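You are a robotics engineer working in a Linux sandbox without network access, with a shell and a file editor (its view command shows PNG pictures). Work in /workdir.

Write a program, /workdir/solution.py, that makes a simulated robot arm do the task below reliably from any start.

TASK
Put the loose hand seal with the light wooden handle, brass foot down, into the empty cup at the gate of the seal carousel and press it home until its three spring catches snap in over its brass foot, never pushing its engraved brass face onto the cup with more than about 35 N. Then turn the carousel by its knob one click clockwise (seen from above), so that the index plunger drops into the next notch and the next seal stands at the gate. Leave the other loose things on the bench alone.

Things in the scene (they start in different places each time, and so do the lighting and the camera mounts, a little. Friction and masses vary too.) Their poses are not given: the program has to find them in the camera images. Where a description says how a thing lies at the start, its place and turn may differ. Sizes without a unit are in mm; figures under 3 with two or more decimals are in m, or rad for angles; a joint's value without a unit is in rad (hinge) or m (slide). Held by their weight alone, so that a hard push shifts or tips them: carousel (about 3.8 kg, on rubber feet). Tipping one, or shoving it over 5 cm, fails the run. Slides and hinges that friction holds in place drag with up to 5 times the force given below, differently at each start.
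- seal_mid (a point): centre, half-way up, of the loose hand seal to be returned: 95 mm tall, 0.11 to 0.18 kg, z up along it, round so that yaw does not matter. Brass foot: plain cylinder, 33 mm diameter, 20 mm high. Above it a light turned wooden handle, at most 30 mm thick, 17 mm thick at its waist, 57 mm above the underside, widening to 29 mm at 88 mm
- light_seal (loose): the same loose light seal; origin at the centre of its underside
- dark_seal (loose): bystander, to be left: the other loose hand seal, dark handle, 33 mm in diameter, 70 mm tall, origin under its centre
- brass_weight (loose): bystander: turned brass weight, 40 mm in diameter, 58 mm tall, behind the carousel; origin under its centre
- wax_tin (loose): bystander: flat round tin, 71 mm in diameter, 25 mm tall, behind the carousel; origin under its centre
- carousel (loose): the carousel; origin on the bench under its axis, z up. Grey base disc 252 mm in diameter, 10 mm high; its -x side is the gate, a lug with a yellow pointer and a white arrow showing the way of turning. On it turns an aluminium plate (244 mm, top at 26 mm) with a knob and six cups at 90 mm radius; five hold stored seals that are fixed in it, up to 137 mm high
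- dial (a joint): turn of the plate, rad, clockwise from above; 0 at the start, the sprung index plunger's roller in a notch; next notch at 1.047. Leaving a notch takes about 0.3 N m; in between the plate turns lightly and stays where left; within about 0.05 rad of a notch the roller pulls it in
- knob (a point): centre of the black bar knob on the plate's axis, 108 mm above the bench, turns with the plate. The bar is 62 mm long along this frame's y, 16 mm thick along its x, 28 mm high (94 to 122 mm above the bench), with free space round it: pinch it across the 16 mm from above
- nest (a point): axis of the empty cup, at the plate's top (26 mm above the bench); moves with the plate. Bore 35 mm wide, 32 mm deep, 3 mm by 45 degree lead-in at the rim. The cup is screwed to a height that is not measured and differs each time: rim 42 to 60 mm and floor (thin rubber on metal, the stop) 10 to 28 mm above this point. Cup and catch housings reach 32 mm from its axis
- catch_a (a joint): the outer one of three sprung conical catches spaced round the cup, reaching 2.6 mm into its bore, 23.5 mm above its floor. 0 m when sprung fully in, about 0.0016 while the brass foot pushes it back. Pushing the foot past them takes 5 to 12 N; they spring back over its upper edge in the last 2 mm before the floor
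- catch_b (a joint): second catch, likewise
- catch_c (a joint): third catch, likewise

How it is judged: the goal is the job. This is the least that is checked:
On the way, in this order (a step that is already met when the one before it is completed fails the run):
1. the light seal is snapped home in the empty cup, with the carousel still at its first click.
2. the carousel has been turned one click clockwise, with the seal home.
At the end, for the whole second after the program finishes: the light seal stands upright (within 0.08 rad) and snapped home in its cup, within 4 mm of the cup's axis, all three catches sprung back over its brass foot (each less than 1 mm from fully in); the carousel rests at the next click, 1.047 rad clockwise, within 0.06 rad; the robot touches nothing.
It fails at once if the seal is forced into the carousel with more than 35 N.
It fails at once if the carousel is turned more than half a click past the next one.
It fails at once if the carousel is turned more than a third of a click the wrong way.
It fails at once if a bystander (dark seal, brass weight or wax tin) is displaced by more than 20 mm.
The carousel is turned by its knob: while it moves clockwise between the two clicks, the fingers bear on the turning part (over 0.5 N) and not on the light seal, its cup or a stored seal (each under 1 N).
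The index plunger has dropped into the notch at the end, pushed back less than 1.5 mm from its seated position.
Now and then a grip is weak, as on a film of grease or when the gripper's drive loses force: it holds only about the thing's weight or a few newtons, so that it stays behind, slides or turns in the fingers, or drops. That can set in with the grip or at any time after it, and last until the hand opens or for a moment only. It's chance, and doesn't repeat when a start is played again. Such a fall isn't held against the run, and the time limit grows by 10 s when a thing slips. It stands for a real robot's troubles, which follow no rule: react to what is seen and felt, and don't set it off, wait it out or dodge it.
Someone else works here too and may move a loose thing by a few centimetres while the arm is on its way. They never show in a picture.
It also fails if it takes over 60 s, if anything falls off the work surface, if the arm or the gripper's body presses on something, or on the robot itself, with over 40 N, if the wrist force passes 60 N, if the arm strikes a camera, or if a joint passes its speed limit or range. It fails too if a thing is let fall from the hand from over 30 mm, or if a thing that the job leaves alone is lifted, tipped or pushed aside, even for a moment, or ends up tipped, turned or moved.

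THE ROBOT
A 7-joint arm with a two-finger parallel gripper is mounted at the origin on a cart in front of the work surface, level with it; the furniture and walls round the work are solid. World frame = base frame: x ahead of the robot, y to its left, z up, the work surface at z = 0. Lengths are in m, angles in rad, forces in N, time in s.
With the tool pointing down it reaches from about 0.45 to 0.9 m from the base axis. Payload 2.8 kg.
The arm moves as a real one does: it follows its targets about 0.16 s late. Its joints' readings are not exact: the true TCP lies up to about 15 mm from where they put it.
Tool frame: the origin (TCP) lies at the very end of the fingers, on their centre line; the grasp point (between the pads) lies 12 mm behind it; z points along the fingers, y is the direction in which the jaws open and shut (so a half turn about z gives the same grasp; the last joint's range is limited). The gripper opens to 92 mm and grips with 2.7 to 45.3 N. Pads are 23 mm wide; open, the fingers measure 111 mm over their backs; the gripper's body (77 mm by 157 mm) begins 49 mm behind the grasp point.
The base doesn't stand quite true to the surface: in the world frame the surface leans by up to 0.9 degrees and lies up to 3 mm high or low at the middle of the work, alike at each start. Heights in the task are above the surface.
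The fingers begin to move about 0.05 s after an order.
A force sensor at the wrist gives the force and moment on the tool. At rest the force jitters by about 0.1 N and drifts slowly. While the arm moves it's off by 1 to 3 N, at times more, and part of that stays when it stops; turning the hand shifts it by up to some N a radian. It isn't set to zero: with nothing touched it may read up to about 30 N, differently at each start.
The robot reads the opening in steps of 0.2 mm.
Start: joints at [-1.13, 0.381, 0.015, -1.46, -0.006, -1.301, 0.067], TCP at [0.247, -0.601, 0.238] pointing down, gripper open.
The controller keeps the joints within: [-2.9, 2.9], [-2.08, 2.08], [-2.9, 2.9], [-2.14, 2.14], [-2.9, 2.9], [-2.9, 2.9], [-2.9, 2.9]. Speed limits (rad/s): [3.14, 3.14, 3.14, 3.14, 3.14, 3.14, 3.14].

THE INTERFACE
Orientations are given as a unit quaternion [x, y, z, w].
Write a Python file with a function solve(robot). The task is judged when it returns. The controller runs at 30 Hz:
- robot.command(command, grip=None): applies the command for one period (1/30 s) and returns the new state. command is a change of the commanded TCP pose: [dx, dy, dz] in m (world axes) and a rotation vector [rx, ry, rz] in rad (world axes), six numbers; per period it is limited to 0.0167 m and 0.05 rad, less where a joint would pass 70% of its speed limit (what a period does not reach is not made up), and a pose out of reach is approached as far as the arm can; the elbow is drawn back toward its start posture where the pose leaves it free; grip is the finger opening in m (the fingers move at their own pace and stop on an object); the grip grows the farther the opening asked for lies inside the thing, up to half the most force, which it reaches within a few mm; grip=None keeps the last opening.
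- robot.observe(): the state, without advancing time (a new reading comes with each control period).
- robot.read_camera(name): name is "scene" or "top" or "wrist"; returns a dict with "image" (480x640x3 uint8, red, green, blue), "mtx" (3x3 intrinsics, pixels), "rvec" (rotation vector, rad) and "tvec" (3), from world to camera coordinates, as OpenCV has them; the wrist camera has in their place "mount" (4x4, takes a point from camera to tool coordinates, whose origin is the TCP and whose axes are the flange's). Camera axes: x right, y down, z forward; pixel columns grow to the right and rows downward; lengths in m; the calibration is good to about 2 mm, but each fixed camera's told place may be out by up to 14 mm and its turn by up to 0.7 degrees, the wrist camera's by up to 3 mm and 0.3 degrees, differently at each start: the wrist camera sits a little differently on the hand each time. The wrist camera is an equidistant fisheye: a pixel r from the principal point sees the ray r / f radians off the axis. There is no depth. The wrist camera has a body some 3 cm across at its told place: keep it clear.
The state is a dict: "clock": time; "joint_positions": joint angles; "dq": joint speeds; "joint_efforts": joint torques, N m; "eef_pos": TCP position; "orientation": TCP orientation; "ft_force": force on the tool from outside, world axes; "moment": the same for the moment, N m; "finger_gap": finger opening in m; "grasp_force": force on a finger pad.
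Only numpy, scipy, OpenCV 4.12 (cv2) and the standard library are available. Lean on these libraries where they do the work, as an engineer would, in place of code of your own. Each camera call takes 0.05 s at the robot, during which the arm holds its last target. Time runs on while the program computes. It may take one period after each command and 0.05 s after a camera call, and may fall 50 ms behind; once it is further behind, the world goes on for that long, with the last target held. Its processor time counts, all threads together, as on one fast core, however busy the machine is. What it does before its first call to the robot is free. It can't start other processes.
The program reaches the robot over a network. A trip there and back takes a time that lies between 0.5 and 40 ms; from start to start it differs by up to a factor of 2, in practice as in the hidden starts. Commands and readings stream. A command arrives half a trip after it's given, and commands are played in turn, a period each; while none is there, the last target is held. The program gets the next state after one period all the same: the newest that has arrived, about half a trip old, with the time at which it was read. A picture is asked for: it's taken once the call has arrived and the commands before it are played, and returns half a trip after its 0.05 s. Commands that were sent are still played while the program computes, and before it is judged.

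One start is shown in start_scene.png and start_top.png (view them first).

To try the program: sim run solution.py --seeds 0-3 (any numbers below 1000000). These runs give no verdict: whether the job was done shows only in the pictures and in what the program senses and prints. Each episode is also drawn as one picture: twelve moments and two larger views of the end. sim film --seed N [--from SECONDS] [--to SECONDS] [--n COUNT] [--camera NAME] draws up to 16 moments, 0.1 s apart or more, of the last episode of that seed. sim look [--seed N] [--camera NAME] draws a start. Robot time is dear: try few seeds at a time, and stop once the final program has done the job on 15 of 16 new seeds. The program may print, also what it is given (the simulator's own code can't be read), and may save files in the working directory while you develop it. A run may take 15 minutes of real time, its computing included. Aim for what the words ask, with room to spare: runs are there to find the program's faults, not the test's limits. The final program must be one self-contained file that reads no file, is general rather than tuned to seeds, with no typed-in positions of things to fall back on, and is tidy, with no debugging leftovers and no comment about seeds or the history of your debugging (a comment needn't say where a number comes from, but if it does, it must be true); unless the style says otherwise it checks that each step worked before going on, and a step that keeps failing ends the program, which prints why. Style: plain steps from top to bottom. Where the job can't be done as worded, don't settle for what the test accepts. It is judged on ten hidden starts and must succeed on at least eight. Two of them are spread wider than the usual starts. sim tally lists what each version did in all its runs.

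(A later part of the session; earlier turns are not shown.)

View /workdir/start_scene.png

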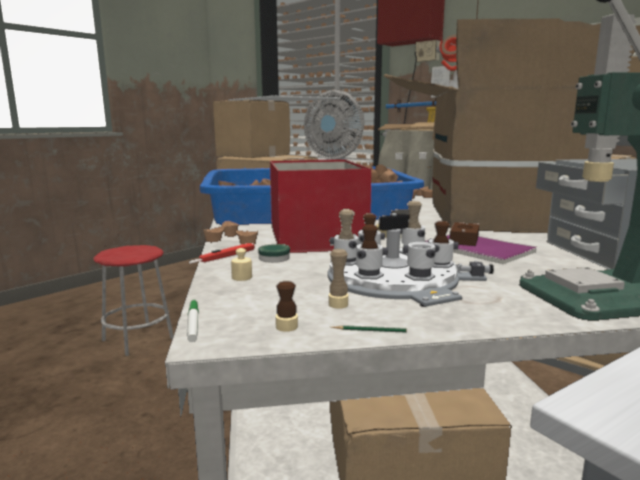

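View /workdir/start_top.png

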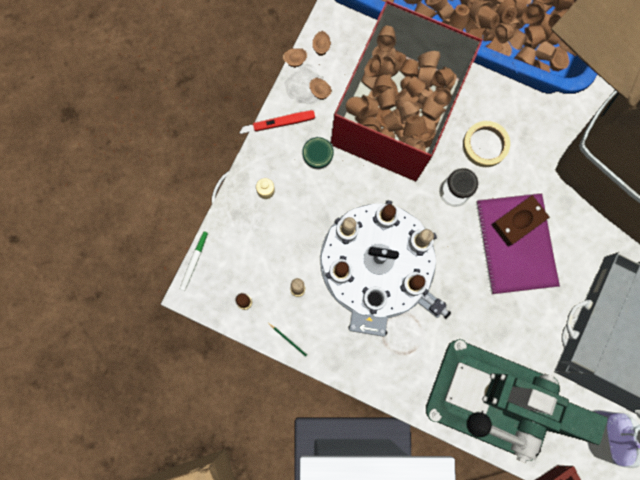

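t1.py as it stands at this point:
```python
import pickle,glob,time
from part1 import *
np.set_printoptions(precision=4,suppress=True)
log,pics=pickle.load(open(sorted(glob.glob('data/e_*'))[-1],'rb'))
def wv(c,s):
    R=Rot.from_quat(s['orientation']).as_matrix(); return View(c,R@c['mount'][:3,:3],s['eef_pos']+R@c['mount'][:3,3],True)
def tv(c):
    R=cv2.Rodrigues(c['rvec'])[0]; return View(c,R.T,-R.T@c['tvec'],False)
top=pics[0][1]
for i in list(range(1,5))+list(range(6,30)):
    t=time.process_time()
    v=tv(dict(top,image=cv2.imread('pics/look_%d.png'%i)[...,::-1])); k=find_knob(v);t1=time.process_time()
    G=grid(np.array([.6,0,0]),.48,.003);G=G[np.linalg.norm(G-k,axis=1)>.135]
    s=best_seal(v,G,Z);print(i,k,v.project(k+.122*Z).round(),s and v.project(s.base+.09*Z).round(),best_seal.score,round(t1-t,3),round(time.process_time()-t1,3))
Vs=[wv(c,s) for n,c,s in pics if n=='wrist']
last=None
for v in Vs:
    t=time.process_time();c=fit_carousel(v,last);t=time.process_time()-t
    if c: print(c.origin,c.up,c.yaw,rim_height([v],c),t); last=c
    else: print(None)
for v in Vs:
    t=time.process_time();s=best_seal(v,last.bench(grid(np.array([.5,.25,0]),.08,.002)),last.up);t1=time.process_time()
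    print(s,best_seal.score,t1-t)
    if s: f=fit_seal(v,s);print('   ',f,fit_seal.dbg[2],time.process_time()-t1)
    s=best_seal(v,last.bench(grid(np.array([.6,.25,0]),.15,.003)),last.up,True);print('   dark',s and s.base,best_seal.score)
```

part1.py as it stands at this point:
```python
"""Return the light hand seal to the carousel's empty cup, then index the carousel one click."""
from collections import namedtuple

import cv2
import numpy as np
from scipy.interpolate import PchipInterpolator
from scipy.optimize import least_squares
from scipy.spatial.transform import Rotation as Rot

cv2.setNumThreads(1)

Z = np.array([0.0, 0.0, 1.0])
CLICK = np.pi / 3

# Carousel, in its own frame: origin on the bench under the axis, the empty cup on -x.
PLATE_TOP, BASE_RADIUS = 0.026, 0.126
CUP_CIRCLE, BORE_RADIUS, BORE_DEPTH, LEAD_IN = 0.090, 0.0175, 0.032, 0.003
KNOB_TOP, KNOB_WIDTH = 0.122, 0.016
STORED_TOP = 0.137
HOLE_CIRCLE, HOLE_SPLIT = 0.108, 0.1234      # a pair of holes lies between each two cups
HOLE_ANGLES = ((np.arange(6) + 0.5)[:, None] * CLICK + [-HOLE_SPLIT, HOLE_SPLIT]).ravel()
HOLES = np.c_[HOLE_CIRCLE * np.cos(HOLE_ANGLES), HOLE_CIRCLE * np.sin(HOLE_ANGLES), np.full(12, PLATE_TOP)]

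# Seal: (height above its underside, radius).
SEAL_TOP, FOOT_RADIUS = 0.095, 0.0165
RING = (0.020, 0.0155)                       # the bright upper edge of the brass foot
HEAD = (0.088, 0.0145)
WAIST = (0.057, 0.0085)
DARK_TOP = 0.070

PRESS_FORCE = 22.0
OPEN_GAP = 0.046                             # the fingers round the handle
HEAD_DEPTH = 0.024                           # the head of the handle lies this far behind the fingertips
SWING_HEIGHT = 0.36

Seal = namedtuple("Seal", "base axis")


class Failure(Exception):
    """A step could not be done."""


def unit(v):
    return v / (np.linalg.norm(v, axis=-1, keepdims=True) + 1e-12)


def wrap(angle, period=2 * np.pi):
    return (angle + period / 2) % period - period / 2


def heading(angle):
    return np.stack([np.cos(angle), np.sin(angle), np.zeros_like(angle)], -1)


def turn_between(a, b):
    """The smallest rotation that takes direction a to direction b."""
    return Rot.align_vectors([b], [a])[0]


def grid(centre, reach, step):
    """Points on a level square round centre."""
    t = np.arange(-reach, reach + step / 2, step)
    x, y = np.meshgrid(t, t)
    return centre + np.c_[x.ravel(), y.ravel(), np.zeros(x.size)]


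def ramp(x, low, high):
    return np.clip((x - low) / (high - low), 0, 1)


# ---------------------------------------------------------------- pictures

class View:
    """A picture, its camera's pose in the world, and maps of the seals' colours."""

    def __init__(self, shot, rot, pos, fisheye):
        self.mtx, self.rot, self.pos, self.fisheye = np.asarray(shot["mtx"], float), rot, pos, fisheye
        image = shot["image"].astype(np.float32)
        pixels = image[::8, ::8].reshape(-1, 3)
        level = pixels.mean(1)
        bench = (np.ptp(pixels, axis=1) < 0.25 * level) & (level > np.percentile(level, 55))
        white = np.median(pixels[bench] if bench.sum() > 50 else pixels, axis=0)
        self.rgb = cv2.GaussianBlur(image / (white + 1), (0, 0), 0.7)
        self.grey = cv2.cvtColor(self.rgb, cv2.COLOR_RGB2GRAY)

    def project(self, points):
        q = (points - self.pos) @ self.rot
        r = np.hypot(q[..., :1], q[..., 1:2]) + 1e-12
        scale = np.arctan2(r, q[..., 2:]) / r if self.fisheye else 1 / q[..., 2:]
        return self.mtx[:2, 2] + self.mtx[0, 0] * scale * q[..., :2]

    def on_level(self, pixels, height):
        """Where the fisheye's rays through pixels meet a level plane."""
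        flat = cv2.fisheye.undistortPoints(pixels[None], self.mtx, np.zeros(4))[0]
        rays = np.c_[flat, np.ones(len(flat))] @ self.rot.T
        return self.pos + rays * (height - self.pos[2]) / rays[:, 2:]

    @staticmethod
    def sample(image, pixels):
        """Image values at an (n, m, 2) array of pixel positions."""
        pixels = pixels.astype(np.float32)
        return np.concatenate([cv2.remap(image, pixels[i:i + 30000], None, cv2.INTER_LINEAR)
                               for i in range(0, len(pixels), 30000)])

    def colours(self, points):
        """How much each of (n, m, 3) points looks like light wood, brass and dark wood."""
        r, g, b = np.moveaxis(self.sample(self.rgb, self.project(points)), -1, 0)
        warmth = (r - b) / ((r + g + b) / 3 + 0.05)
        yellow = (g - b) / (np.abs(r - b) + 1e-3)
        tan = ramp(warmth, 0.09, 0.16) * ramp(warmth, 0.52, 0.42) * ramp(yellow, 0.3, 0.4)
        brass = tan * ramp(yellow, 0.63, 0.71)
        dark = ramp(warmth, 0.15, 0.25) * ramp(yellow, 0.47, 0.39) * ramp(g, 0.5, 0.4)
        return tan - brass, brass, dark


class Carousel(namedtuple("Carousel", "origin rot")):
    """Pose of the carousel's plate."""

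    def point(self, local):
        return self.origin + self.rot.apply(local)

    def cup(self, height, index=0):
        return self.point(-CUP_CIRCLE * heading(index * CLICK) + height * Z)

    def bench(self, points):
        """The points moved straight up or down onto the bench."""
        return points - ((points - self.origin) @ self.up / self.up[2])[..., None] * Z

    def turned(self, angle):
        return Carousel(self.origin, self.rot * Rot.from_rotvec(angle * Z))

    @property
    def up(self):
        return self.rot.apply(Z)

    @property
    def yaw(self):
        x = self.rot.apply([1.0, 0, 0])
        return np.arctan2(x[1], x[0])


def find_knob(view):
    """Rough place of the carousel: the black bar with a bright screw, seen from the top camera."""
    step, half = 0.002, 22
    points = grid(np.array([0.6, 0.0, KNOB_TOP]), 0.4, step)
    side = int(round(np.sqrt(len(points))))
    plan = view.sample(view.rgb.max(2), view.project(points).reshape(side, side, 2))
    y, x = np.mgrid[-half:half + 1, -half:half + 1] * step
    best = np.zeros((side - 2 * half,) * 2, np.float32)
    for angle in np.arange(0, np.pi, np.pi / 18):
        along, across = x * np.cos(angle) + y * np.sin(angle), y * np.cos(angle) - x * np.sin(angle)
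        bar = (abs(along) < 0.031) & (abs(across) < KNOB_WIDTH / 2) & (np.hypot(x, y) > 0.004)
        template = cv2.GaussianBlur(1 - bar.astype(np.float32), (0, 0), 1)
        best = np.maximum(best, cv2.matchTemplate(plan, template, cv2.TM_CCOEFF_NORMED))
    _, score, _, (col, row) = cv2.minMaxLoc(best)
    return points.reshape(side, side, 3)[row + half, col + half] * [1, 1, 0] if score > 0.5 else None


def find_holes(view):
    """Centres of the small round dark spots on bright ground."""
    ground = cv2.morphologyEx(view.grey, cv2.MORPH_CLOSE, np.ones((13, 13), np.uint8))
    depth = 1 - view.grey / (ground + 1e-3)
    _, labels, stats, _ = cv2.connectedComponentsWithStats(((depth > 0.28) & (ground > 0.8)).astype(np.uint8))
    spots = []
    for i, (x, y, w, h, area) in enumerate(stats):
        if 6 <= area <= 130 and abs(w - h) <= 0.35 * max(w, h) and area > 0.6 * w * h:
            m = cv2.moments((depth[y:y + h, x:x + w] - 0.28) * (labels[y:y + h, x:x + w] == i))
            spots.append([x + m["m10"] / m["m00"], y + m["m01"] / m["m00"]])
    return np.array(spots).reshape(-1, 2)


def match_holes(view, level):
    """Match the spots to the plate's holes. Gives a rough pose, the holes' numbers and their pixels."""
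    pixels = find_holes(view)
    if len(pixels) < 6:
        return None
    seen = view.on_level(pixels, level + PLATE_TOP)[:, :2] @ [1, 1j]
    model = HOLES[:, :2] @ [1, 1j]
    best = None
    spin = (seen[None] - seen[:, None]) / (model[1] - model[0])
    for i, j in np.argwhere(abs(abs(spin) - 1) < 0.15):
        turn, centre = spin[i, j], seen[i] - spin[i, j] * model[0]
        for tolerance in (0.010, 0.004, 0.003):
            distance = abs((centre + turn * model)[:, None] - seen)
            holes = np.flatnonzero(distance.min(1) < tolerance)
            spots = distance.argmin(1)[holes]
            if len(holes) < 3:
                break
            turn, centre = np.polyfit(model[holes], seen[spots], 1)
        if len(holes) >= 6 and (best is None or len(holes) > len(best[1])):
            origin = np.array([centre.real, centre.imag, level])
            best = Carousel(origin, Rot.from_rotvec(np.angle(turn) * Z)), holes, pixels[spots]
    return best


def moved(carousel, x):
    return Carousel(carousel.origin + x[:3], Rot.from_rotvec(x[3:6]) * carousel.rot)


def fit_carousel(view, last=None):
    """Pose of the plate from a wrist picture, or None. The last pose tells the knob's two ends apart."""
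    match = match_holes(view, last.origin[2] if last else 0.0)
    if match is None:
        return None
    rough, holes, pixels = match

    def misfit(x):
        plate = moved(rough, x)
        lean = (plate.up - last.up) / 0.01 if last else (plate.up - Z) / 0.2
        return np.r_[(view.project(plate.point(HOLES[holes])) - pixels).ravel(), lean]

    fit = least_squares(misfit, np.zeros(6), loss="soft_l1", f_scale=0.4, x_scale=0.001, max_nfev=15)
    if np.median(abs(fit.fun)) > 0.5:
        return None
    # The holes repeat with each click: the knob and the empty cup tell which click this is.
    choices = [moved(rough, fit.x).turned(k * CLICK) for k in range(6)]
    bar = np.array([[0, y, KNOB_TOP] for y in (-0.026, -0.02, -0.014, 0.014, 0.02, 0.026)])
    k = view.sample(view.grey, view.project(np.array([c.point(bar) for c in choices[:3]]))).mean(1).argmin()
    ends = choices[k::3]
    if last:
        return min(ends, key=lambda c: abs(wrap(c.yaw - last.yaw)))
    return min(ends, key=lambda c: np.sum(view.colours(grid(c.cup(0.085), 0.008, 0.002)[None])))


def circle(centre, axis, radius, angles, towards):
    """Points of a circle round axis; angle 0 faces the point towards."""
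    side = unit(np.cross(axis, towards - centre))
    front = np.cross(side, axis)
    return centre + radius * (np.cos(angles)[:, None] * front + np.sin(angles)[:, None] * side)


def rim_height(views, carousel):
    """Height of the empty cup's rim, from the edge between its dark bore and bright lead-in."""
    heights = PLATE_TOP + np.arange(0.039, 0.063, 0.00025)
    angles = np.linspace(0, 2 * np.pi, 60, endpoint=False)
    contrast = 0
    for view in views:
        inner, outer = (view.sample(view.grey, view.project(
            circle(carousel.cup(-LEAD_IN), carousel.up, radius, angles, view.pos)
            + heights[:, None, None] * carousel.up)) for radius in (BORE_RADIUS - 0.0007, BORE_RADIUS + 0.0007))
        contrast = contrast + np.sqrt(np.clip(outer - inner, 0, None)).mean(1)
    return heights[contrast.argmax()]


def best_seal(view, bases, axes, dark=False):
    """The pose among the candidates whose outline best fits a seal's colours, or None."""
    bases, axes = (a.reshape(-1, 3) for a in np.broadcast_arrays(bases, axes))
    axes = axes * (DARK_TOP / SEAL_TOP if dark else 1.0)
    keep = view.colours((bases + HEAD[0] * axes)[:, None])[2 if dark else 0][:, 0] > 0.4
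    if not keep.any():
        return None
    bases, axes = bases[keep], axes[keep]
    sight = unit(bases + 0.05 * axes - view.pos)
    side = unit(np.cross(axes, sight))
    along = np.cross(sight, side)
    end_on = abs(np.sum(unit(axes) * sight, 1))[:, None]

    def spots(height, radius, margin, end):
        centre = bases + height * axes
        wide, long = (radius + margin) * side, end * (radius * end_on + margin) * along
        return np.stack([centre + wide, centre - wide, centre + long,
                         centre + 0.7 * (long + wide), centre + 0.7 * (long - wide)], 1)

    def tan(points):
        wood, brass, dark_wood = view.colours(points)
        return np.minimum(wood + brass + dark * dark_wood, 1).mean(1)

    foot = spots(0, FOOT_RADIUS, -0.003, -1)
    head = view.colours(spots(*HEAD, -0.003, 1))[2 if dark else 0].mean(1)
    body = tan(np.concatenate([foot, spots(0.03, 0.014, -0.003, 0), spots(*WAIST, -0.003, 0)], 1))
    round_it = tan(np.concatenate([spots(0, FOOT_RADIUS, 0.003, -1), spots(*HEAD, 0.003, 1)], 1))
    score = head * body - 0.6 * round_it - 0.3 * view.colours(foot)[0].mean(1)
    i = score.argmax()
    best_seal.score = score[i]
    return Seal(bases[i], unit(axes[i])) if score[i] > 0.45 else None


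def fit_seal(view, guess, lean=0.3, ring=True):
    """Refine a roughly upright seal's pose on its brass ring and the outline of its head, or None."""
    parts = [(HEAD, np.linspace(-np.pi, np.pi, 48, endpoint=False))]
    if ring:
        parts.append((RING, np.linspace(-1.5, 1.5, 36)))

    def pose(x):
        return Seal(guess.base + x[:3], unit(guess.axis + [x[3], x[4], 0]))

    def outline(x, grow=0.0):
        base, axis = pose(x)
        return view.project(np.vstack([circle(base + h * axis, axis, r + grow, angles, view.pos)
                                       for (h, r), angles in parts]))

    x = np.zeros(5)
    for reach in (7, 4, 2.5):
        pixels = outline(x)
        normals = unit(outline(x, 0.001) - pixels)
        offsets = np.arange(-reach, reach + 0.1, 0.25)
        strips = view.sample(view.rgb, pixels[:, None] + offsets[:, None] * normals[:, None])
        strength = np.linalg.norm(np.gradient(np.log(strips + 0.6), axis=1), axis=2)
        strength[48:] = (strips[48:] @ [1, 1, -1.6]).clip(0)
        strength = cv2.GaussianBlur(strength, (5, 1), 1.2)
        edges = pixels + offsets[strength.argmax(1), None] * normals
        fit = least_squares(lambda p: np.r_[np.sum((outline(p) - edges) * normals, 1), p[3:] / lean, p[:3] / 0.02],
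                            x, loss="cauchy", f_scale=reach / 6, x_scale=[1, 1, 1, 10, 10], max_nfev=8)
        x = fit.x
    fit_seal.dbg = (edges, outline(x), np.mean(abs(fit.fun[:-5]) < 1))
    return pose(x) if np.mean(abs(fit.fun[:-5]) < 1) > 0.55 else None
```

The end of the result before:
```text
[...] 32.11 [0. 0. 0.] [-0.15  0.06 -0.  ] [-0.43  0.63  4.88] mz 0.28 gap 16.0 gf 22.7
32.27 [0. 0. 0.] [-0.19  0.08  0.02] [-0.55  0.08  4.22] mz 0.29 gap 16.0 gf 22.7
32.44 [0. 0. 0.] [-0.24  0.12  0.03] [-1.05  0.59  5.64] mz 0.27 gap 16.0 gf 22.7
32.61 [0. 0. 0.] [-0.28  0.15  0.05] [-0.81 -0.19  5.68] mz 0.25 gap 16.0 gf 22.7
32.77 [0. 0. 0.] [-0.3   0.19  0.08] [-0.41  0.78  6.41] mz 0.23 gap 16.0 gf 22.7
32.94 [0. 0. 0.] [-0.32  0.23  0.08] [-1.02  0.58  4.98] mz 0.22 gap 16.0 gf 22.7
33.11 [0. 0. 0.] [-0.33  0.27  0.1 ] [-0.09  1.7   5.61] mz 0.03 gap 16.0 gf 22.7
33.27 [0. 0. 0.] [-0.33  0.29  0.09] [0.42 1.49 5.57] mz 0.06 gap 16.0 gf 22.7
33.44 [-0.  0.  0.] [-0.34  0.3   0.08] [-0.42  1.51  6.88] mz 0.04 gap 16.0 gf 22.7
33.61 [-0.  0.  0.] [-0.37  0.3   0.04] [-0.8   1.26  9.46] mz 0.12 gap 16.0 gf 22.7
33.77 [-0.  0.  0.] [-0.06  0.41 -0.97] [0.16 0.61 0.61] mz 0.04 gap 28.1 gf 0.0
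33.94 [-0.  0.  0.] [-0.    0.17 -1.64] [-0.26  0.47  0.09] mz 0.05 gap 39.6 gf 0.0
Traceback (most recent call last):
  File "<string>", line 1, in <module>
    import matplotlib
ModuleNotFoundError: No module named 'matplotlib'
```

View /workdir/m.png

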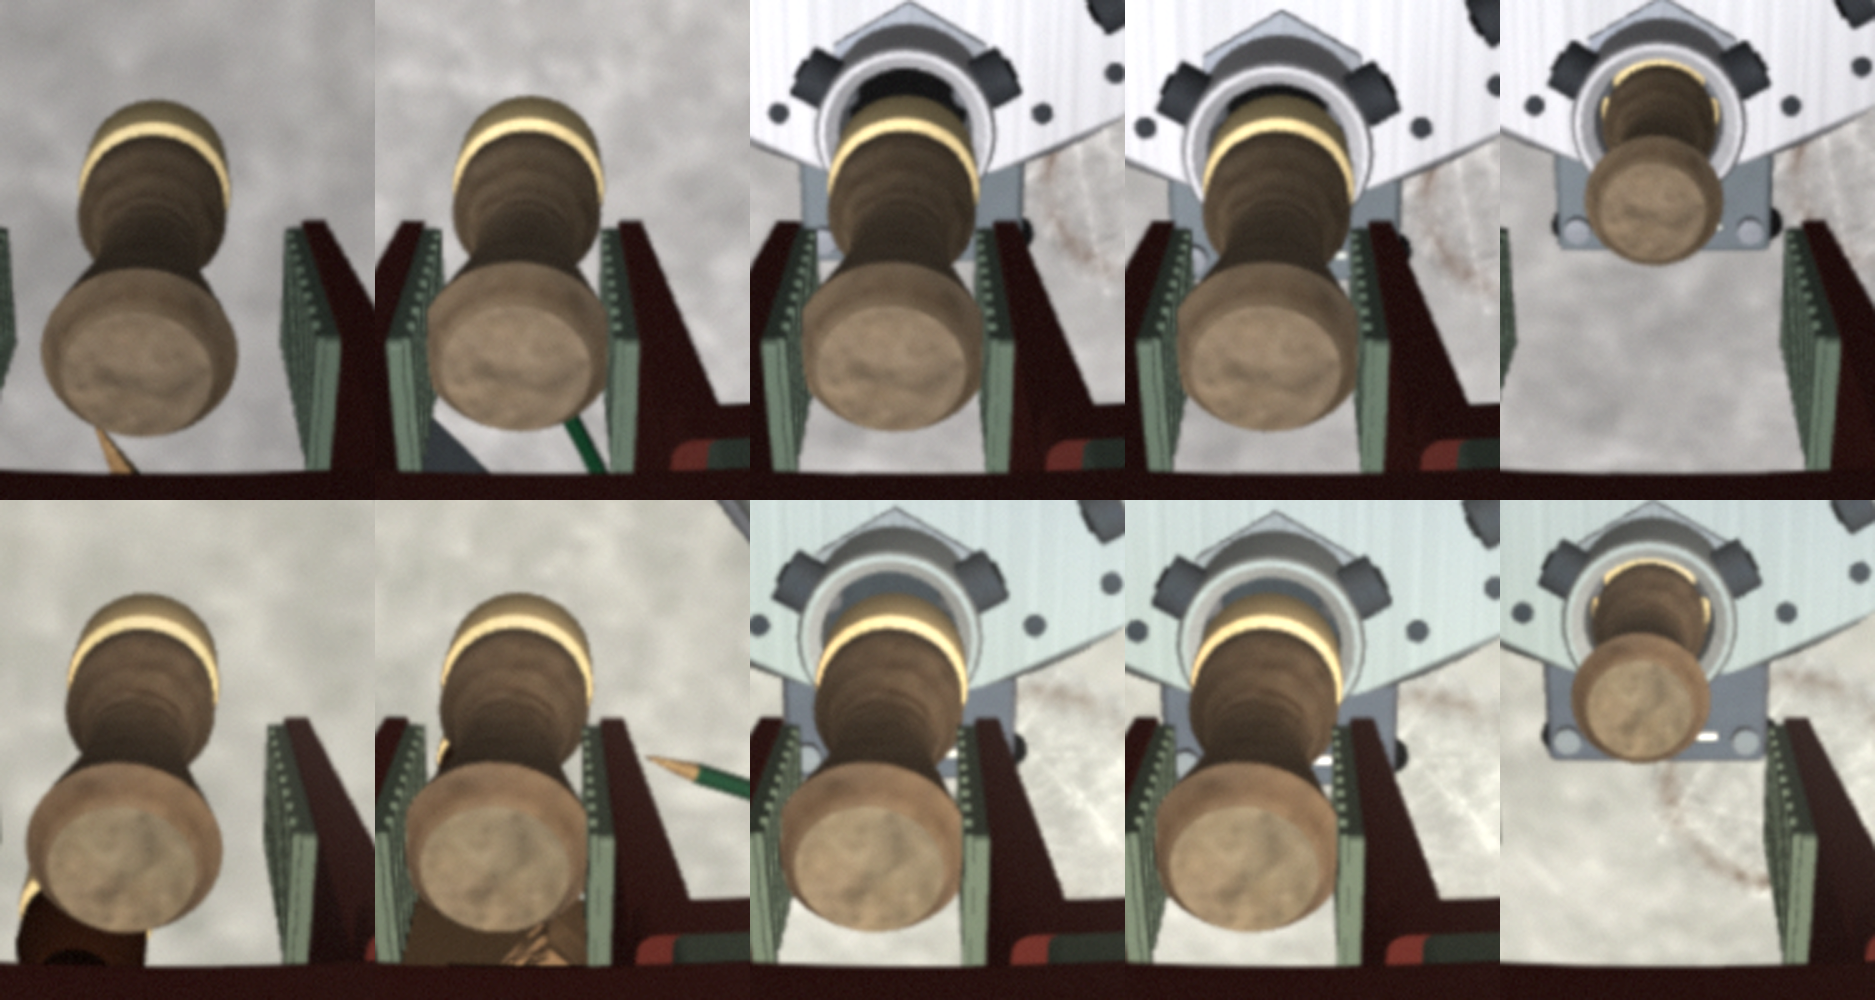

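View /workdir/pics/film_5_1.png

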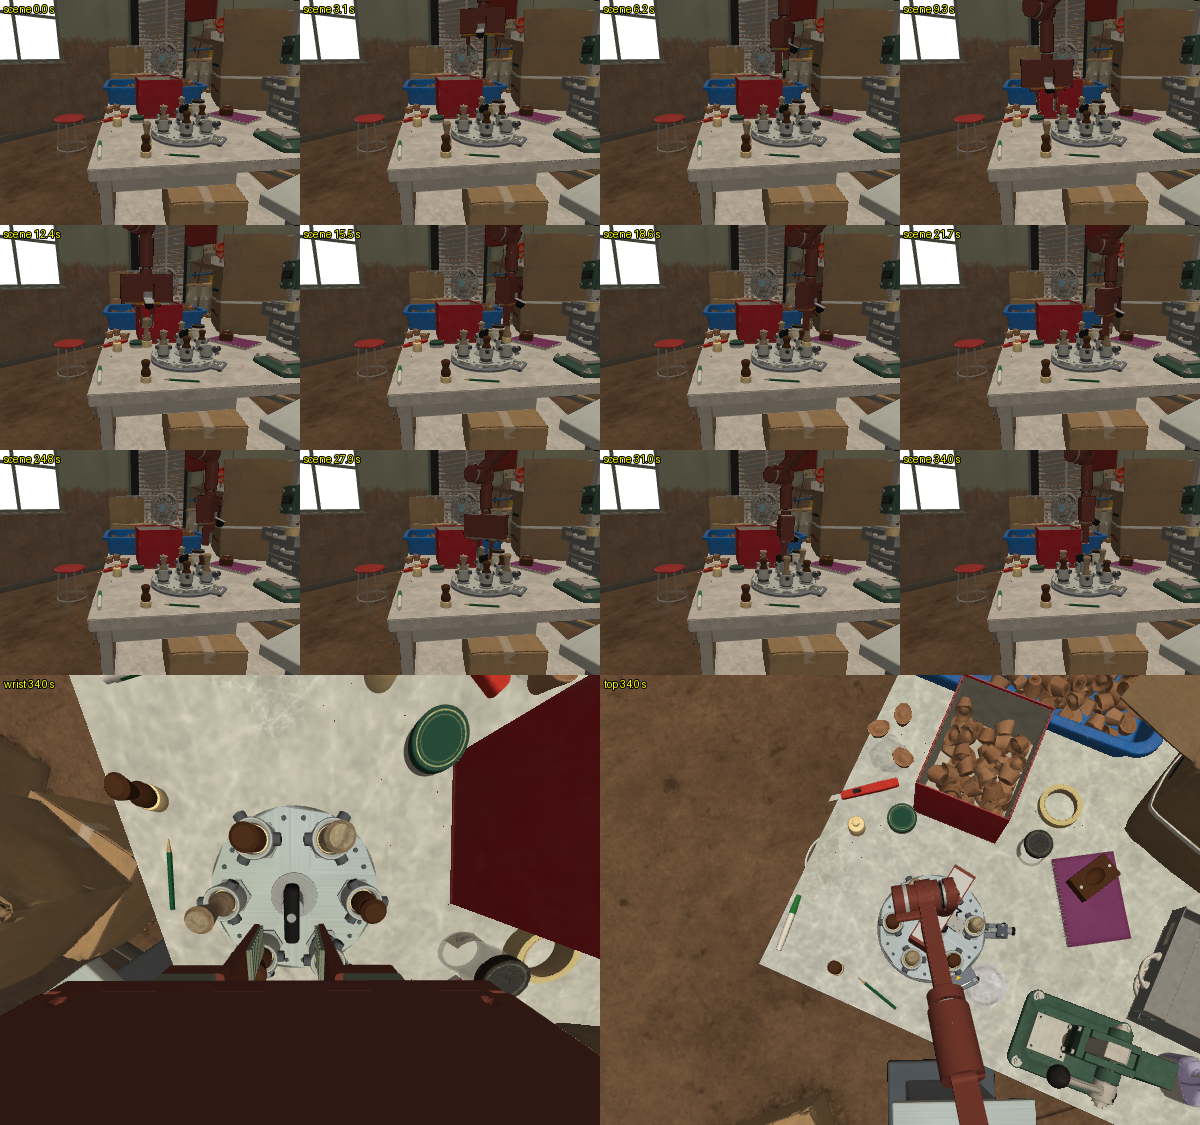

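```bash
cd /workdir; python3 - <<'E'
import re
s=open('part1.py').read()
a=s.index('    def colours'); b=s.index('class Carousel')
s=s[:a]+'''    def colours(self, points):
        """How much each of (n, m, 3) points looks like light wood or brass, and like dark wood."""
        r, g, b = np.moveaxis(self.sample(self.rgb, self.project(points)), -1, 0)
        warmth = (r - b) / ((r + g + b) / 3 + 0.05)
        yellow = (g - b) / (np.abs(r - b) + 1e-3)
        tan = ramp(warmth, 0.09, 0.16) * ramp(warmth, 0.56, 0.46) * ramp(yellow, 0.25, 0.37)
        dark = ramp(warmth, 0.15, 0.25) * ramp(yellow, 0.5, 0.42) * ramp(g, 0.5, 0.4)
        return tan, dark, g


'''+s[b:]
s=s.replace("np.sum(view.colours(grid(c.cup(0.085), 0.008, 0.002)[None]))","np.sum(view.colours(grid(c.cup(0.085), 0.008, 0.002)[None])[:2])")
a=s.index('def best_seal')
s=s[:a]+'''def best_seal(view, bases, axes, dark=False):
    """The pose among the candidates whose outline best fits a seal's colours, or None."""
    def handle(points):
        tan, dark_wood, light = view.colours(points)
        return (dark_wood if dark else tan * ramp(light, 0.35, 0.5) * ramp(light, 1.0, 0.88)).mean(1)

    def any_part(points):
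        tan, dark_wood, _ = view.colours(points)
        return np.maximum(tan, dark * dark_wood).mean(1)

    bases, axes = (a.reshape(-1, 3) for a in np.broadcast_arrays(bases, axes))
    axes = axes * (DARK_TOP / SEAL_TOP if dark else 1.0)
    keep = handle((bases + 0.092 * axes)[:, None]) > 0.3
    if not keep.any():
        return None
    bases, axes = bases[keep], axes[keep]
    sight = unit(bases + 0.05 * axes - view.pos)
    side = unit(np.cross(axes, sight))
    along = np.cross(sight, side)
    end_on = abs(np.sum(unit(axes) * sight, 1))[:, None]

    def spots(height, radius, margin, end):
        centre = bases + height * axes
        wide, long = (radius + margin) * side, end * (radius * end_on + margin) * along
        return np.stack([centre + wide, centre - wide, centre + long,
                         centre + 0.7 * (long + wide), centre + 0.7 * (long - wide)], 1)

    inside = [spots(0, FOOT_RADIUS, -0.002, -1), spots(0.03, 0.014, -0.002, 0),
              spots(*WAIST, -0.002, 0), spots(*HEAD, -0.002, 1)]
    outside = [spots(0, FOOT_RADIUS, 0.002, -1), spots(*HEAD, 0.002, 1)]
    score = (handle(spots(0.092, 0.006, 0, 1)) ** 0.5 * any_part(np.concatenate(inside, 1))
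             - 0.6 * any_part(np.concatenate(outside, 1)))
    i = score.argmax()
    best_seal.score = score[i]
    return Seal(bases[i], unit(axes[i])) if score[i] > 0.5 else None


def fit_seal(view, guess, lean=0.3, foot=True):
    """Refine a roughly upright seal's pose on its outline and its brass ring, or None."""
    arc = np.linspace(-1, 1, 20)
    # The head's sides may be hidden by the pads, and the foot by the cup.
    parts = [(HEAD, arc), (HEAD, np.pi + arc), (RING, 1.5 * arc), (RING, 1.4 * arc), ((0, FOOT_RADIUS), 1.2 * arc)]
    if not foot:
        parts = [(HEAD, 1.5 * arc), (HEAD, np.pi + 1.5 * arc)]

    def pose(x):
        return Seal(guess.base + x[:3], unit(guess.axis + [x[3], x[4], 0]))

    def outline(x, grow=0.0):
        base, axis = pose(x)
        return view.project(np.vstack([circle(base + h * axis, axis, r + grow, angles, view.pos)
                                       for (h, r), angles in parts]))

    x = np.zeros(5)
    for reach in (8, 5, 2.5):
        pixels = outline(x)
        normals = unit(outline(x, 0.001) - pixels)
        offsets = np.arange(-reach, reach + 0.1, 0.25)
        strips = view.sample(view.rgb, pixels[:, None] + offsets[:, None] * normals[:, None])
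        tint = strips @ [0.5, 0.5, -1]
        fading = -np.gradient(tint, axis=1)
        step = abs(np.gradient(strips.mean(2), axis=1))
        strength = np.vstack([(fading + 0.3 * step)[:40], tint[40:80], (fading + 0.1 * step)[80:]])
        strength = cv2.GaussianBlur(strength, (7, 1), 2)
        edges = pixels + offsets[strength.argmax(1), None] * normals
        fit = least_squares(lambda p: np.r_[np.sum((outline(p) - edges) * normals, 1), p[3:] / lean, p[:3] / 0.02],
                            x, loss="cauchy", f_scale=reach / 5, x_scale=[1, 1, 1, 10, 10], max_nfev=8)
        x = fit.x
    fit_seal.dbg = (edges, outline(x), np.mean(abs(fit.fun[:-5]) < 1), fit.fun[:-5].reshape(-1,20).mean(1).round(2))
    return pose(x) if np.mean(abs(fit.fun[:-5]) < 1) > 0.6 else None
'''
open('part1.py','w').write(s)
E
cat > t2.py <<'E'
import pickle,glob,time,sys
exec(open('part1.py').read()+open('part2.py').read())
np.set_printoptions(precision=4,suppress=True,linewidth=170)
class R:
    def __init__(r,c,s): r.c,r.s=c,s
    def observe(r): return r.s
    def read_camera(r,n): return r.c
tiles=[]
for f in sorted(glob.glob('data/r_*')):
    log,pics=pickle.load(open(f,'rb'));print(f)
    for n,c,s in pics:
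        if n=='wrist' and .02<s['finger_gap']<.031:
            a=Arm(R(c,s)); v=a.look()
            try: held_seal(a,v)
            except Failure as e: print(e)
            print('     ',fit_seal.dbg[3])
            im=cv2.convertScaleAbs(cv2.resize(c['image'][220:390,260:380,::-1],None,fx=4,fy=4,interpolation=cv2.INTER_CUBIC),alpha=1.5)
            for P,col in zip(fit_seal.dbg[:2],[(0,0,255),(0,255,0)]):
                for p in P: cv2.circle(im,tuple(((p+.5-[260,220])*4).astype(int)),1,col,-1)
            tiles.append(im)
tiles=tiles[:8];tiles+=[tiles[0]*0]*(-len(tiles)%4)
cv2.imwrite('m.png',np.vstack([np.hstack(tiles[i:i+4]) for i in range(0,len(tiles),4)]))
E
python3 t2.py; python3 t1.py | cut -c1-130
```

View /workdir/m.png

```text
data/r_0.584.pkl_17192
DBG held 12.1083 0.84895706 0.91 [[-0.0003, -0.0021, 0.0635], [-0.0054, -0.0048, -1.0]] 0.026376 22.396624399116263
      [-0.15  0.82 -0.27 -0.25  0.67]
DBG held 15.0833 0.8588641 0.62 [[0.0013, -0.0014, 0.0499], [0.0934, -0.0012, -0.9956]] 0.026376 22.39669504982885
      [-0.06  0.28  0.68  0.6  -0.53]
DBG held 15.7667 0.90225595 0.95 [[-0.0002, -0.0022, 0.0631], [-0.0043, -0.0046, -1.0]] 0.026376 22.396580436907243
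      [-0.23  0.14 -0.23 -0.22  0.53]
data/r_0.630.pkl_17195
DBG held 13.25 1.0 0.96 [[-0.0014, 0.0001, 0.0639], [0.0061, 0.004, -1.0]] 0.026376 22.446137564547826
      [-0.38  0.01 -0.12 -0.1   0.23]
DBG held 15.875 1.0 0.95 [[-0.0014, 0.0002, 0.0639], [0.0046, 0.003, -1.0]] 0.026376 22.44601931073703
      [-0.46 -0.01  0.05  0.05  0.04]
DBG held 16.5917 1.0 0.96 [[-0.0013, 0.0002, 0.0639], [0.0042, 0.0028, -1.0]] 0.026376 22.44630845147185
      [-0.44 -0.01  0.05  0.01 -0.03]
DBG held 17.075 1.0 0.95 [[-0.0014, 0.0002, 0.0638], [0.0049, 0.0024, -1.0]] 0.026376 22.445771636848804
      [-0.45 -0.01  0.06  0.03  0.01]
1 [ 0.556 -0.006  0.   ] [396. 265.] [266. 294.] 0.97090304 0.616 0.169
2 [0.568 0.084 0.   ] [349. 259.] [255. 280.] 0.9118657 0.246 0.112
3 [0.564 0.016 0.   ] [384. 261.] [252. 213.] 0.9311026 0.414 0.24
4 [0.542 0.094 0.   ] [344. 272.] [220. 283.] 0.92489207 0.318 0.147
6 [0.524 0.04  0.   ] [372. 281.] [264. 265.] 0.9843915 0.374 0.404
7 [0.618 0.052 0.   ] [365. 234.] [221. 308.] 0.98161566 0.261 0.338
8 [0.614 0.086 0.   ] [348. 236.] [207. 276.] 0.97179633 0.343 0.329
9 [ 0.592 -0.026  0.   ] [405. 247.] [219. 277.] 0.92689025 0.293 0.293
10 [0.564 0.062 0.   ] [360. 261.] [226. 298.] 0.9629302 0.307 0.192
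11 [0.624 0.    0.   ] [392. 231.] [272. 217.] 0.9968978 0.39 0.253
12 [0.62  0.044 0.   ] [369. 233.] [248. 267.] 0.8270281 0.242 0.162
13 [0.526 0.052 0.   ] [366. 280.] [248. 265.] 0.94787484 0.388 0.162
14 [0.568 0.04  0.   ] [372. 259.] [215. 263.] 0.8823286 0.561 0.198
15 [0.576 0.072 0.   ] [355. 255.] [239. 248.] 0.8191465 0.402 0.255
16 [0.608 0.018 0.   ] [383. 239.] [272. 285.] 0.975054 0.338 0.206
17 [0.556 0.024 0.   ] [380. 265.] [239. 261.] 0.9966626 0.308 0.362
18 [0.572 0.062 0.   ] [360. 257.] [264. 268.] 0.8540185 0.289 0.317
19 [ 0.558 -0.014  0.   ] [400. 264.] [306. 233.] 0.8749496 0.317 0.238
20 [0.57  0.058 0.   ] [362. 258.] [237. 230.] 0.93055886 0.338 0.21
21 [0.63  0.092 0.   ] [345. 228.] [275. 286.] 0.903129 0.282 0.296
22 [0.586 0.07  0.   ] [356. 250.] [250. 301.] 0.85 0.298 0.27
23 [ 0.57 -0.01  0.  ] [397. 258.] [215. 306.] 0.840637 0.286 0.354
24 [0.532 0.026 0.   ] [379. 277.] [288. 283.] 0.8679074 0.362 0.26
25 [0.578 0.044 0.   ] [370. 254.] [219. 213.] 0.89174336 0.344 0.207
26 [0.592 0.112 0.   ] [335. 247.] [247. 315.] 0.8967639 0.359 0.275
27 [0.6 0.  0. ] [392. 243.] [243. 268.] 0.82866466 0.412 0.251
28 [0.598 0.016 0.   ] [384. 244.] [256. 211.] 0.8899891 0.305 0.312
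29 [0.576 0.048 0.   ] [368. 255.] [242. 279.] 0.8570423 0.338 0.195
[ 0.545  -0.0132 -0.0048] [ 0.0064 -0.0144  0.9999] -0.2914221351594593 0.08250000000000002 0.021159250000000185
[ 0.5448 -0.0134 -0.005 ] [ 0.0069 -0.0143  0.9999] -0.2907754950397111 0.08175000000000002 0.014871081999999092
[ 0.5452 -0.0135 -0.0052] [ 0.0074 -0.0149  0.9999] -0.2901718561001543 0.08225000000000002 0.01667693499999956
[ 0.5455 -0.0135 -0.0048] [ 0.0077 -0.0145  0.9999] -0.2900781799307534 0.08200000000000002 0.017087057999997768
[ 0.5454 -0.0149 -0.004 ] [ 0.0089 -0.0146  0.9999] -0.29015283465366926 0.08150000000000002 0.016252783999998854
[ 0.5459 -0.015  -0.004 ] [ 0.0098 -0.0137  0.9999] -0.29037375175713215 0.08200000000000002 0.015634656999999663
[ 0.5469 -0.0157 -0.0036] [ 0.009  -0.0128  0.9999] -0.29150881654480776 0.08125000000000002 0.018014235000002543
[ 0.5487 -0.0166 -0.0034] [ 0.0073 -0.0111  0.9999] -0.28999549046465517 0.08875000000000002 0.019620159999998776
None
Seal(base=array([ 0.49  ,  0.242 , -0.0001]), axis=array([ 0.0073, -0.0111,  0.9999])) 0.99582803 0.004484082000001166
    Seal(base=array([ 0.4891,  0.2442, -0.0038]), axis=array([ 0.0096, -0.0239,  0.9997])) 0.9 0.07184708399999806
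   dark [ 0.645   0.289  -0.0008] 0.9562874
Seal(base=array([ 0.49  ,  0.24  , -0.0002]), axis=array([ 0.0073, -0.0111,  0.9999])) 1.0 0.0037743789999993282
    Seal(base=array([ 0.4892,  0.2427, -0.0016]), axis=array([ 0.0108, -0.0236,  0.9997])) 0.93 0.06688402500000024
   dark [ 0.645   0.289  -0.0008] 0.88194954
Seal(base=array([ 0.49  ,  0.24  , -0.0002]), axis=array([ 0.0073, -0.0111,  0.9999])) 1.0 0.004238332999999983
    Seal(base=array([0.4902, 0.2408, 0.0008]), axis=array([ 0.0093, -0.0305,  0.9995])) 0.94 0.08651203800000218
   dark [ 0.645   0.289  -0.0008] 0.78096104
Seal(base=array([ 0.49  ,  0.24  , -0.0002]), axis=array([ 0.0073, -0.0111,  0.9999])) 1.0 0.004008643999998895
    Seal(base=array([0.4909, 0.2387, 0.0038]), axis=array([ 0.0101, -0.0394,  0.9992])) 0.93 0.08355645500000008
   dark [ 0.636  0.265 -0.001] 0.6
None 0.038729835 0.0026184620000009318
   dark None 0.038729835
None 0.009628464 0.0037178040000007684
   dark None 0.009628464
Seal(base=array([ 0.492 ,  0.238 , -0.0002]), axis=array([ 0.0073, -0.0111,  0.9999])) 1.0 0.004698981999997187
    Seal(base=array([ 0.4909,  0.2401, -0.004 ]), axis=array([ 0.0082, -0.0136,  0.9999])) 0.87 0.08572266900000258
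   dark [ 0.648   0.286  -0.0008] 0.9159914
Seal(base=array([ 0.494 ,  0.238 , -0.0002]), axis=array([ 0.0073, -0.0111,  0.9999])) 1.0 0.004005015000000611
    Seal(base=array([ 0.4927,  0.2381, -0.0033]), axis=array([ 0.0074, -0.0078,  0.9999])) 0.87 0.07673063600000063
   dark [ 0.648   0.286  -0.0008] 0.9907783
Seal(base=array([ 0.494 ,  0.238 , -0.0002]), axis=array([ 0.0073, -0.0111,  0.9999])) 1.0 0.0046225179999979105
    Seal(base=array([ 0.4931,  0.2383, -0.0024]), axis=array([ 0.0085, -0.0077,  0.9999])) 0.96 0.06553598500000035
   dark [ 0.645   0.286  -0.0008] 0.7430189
```

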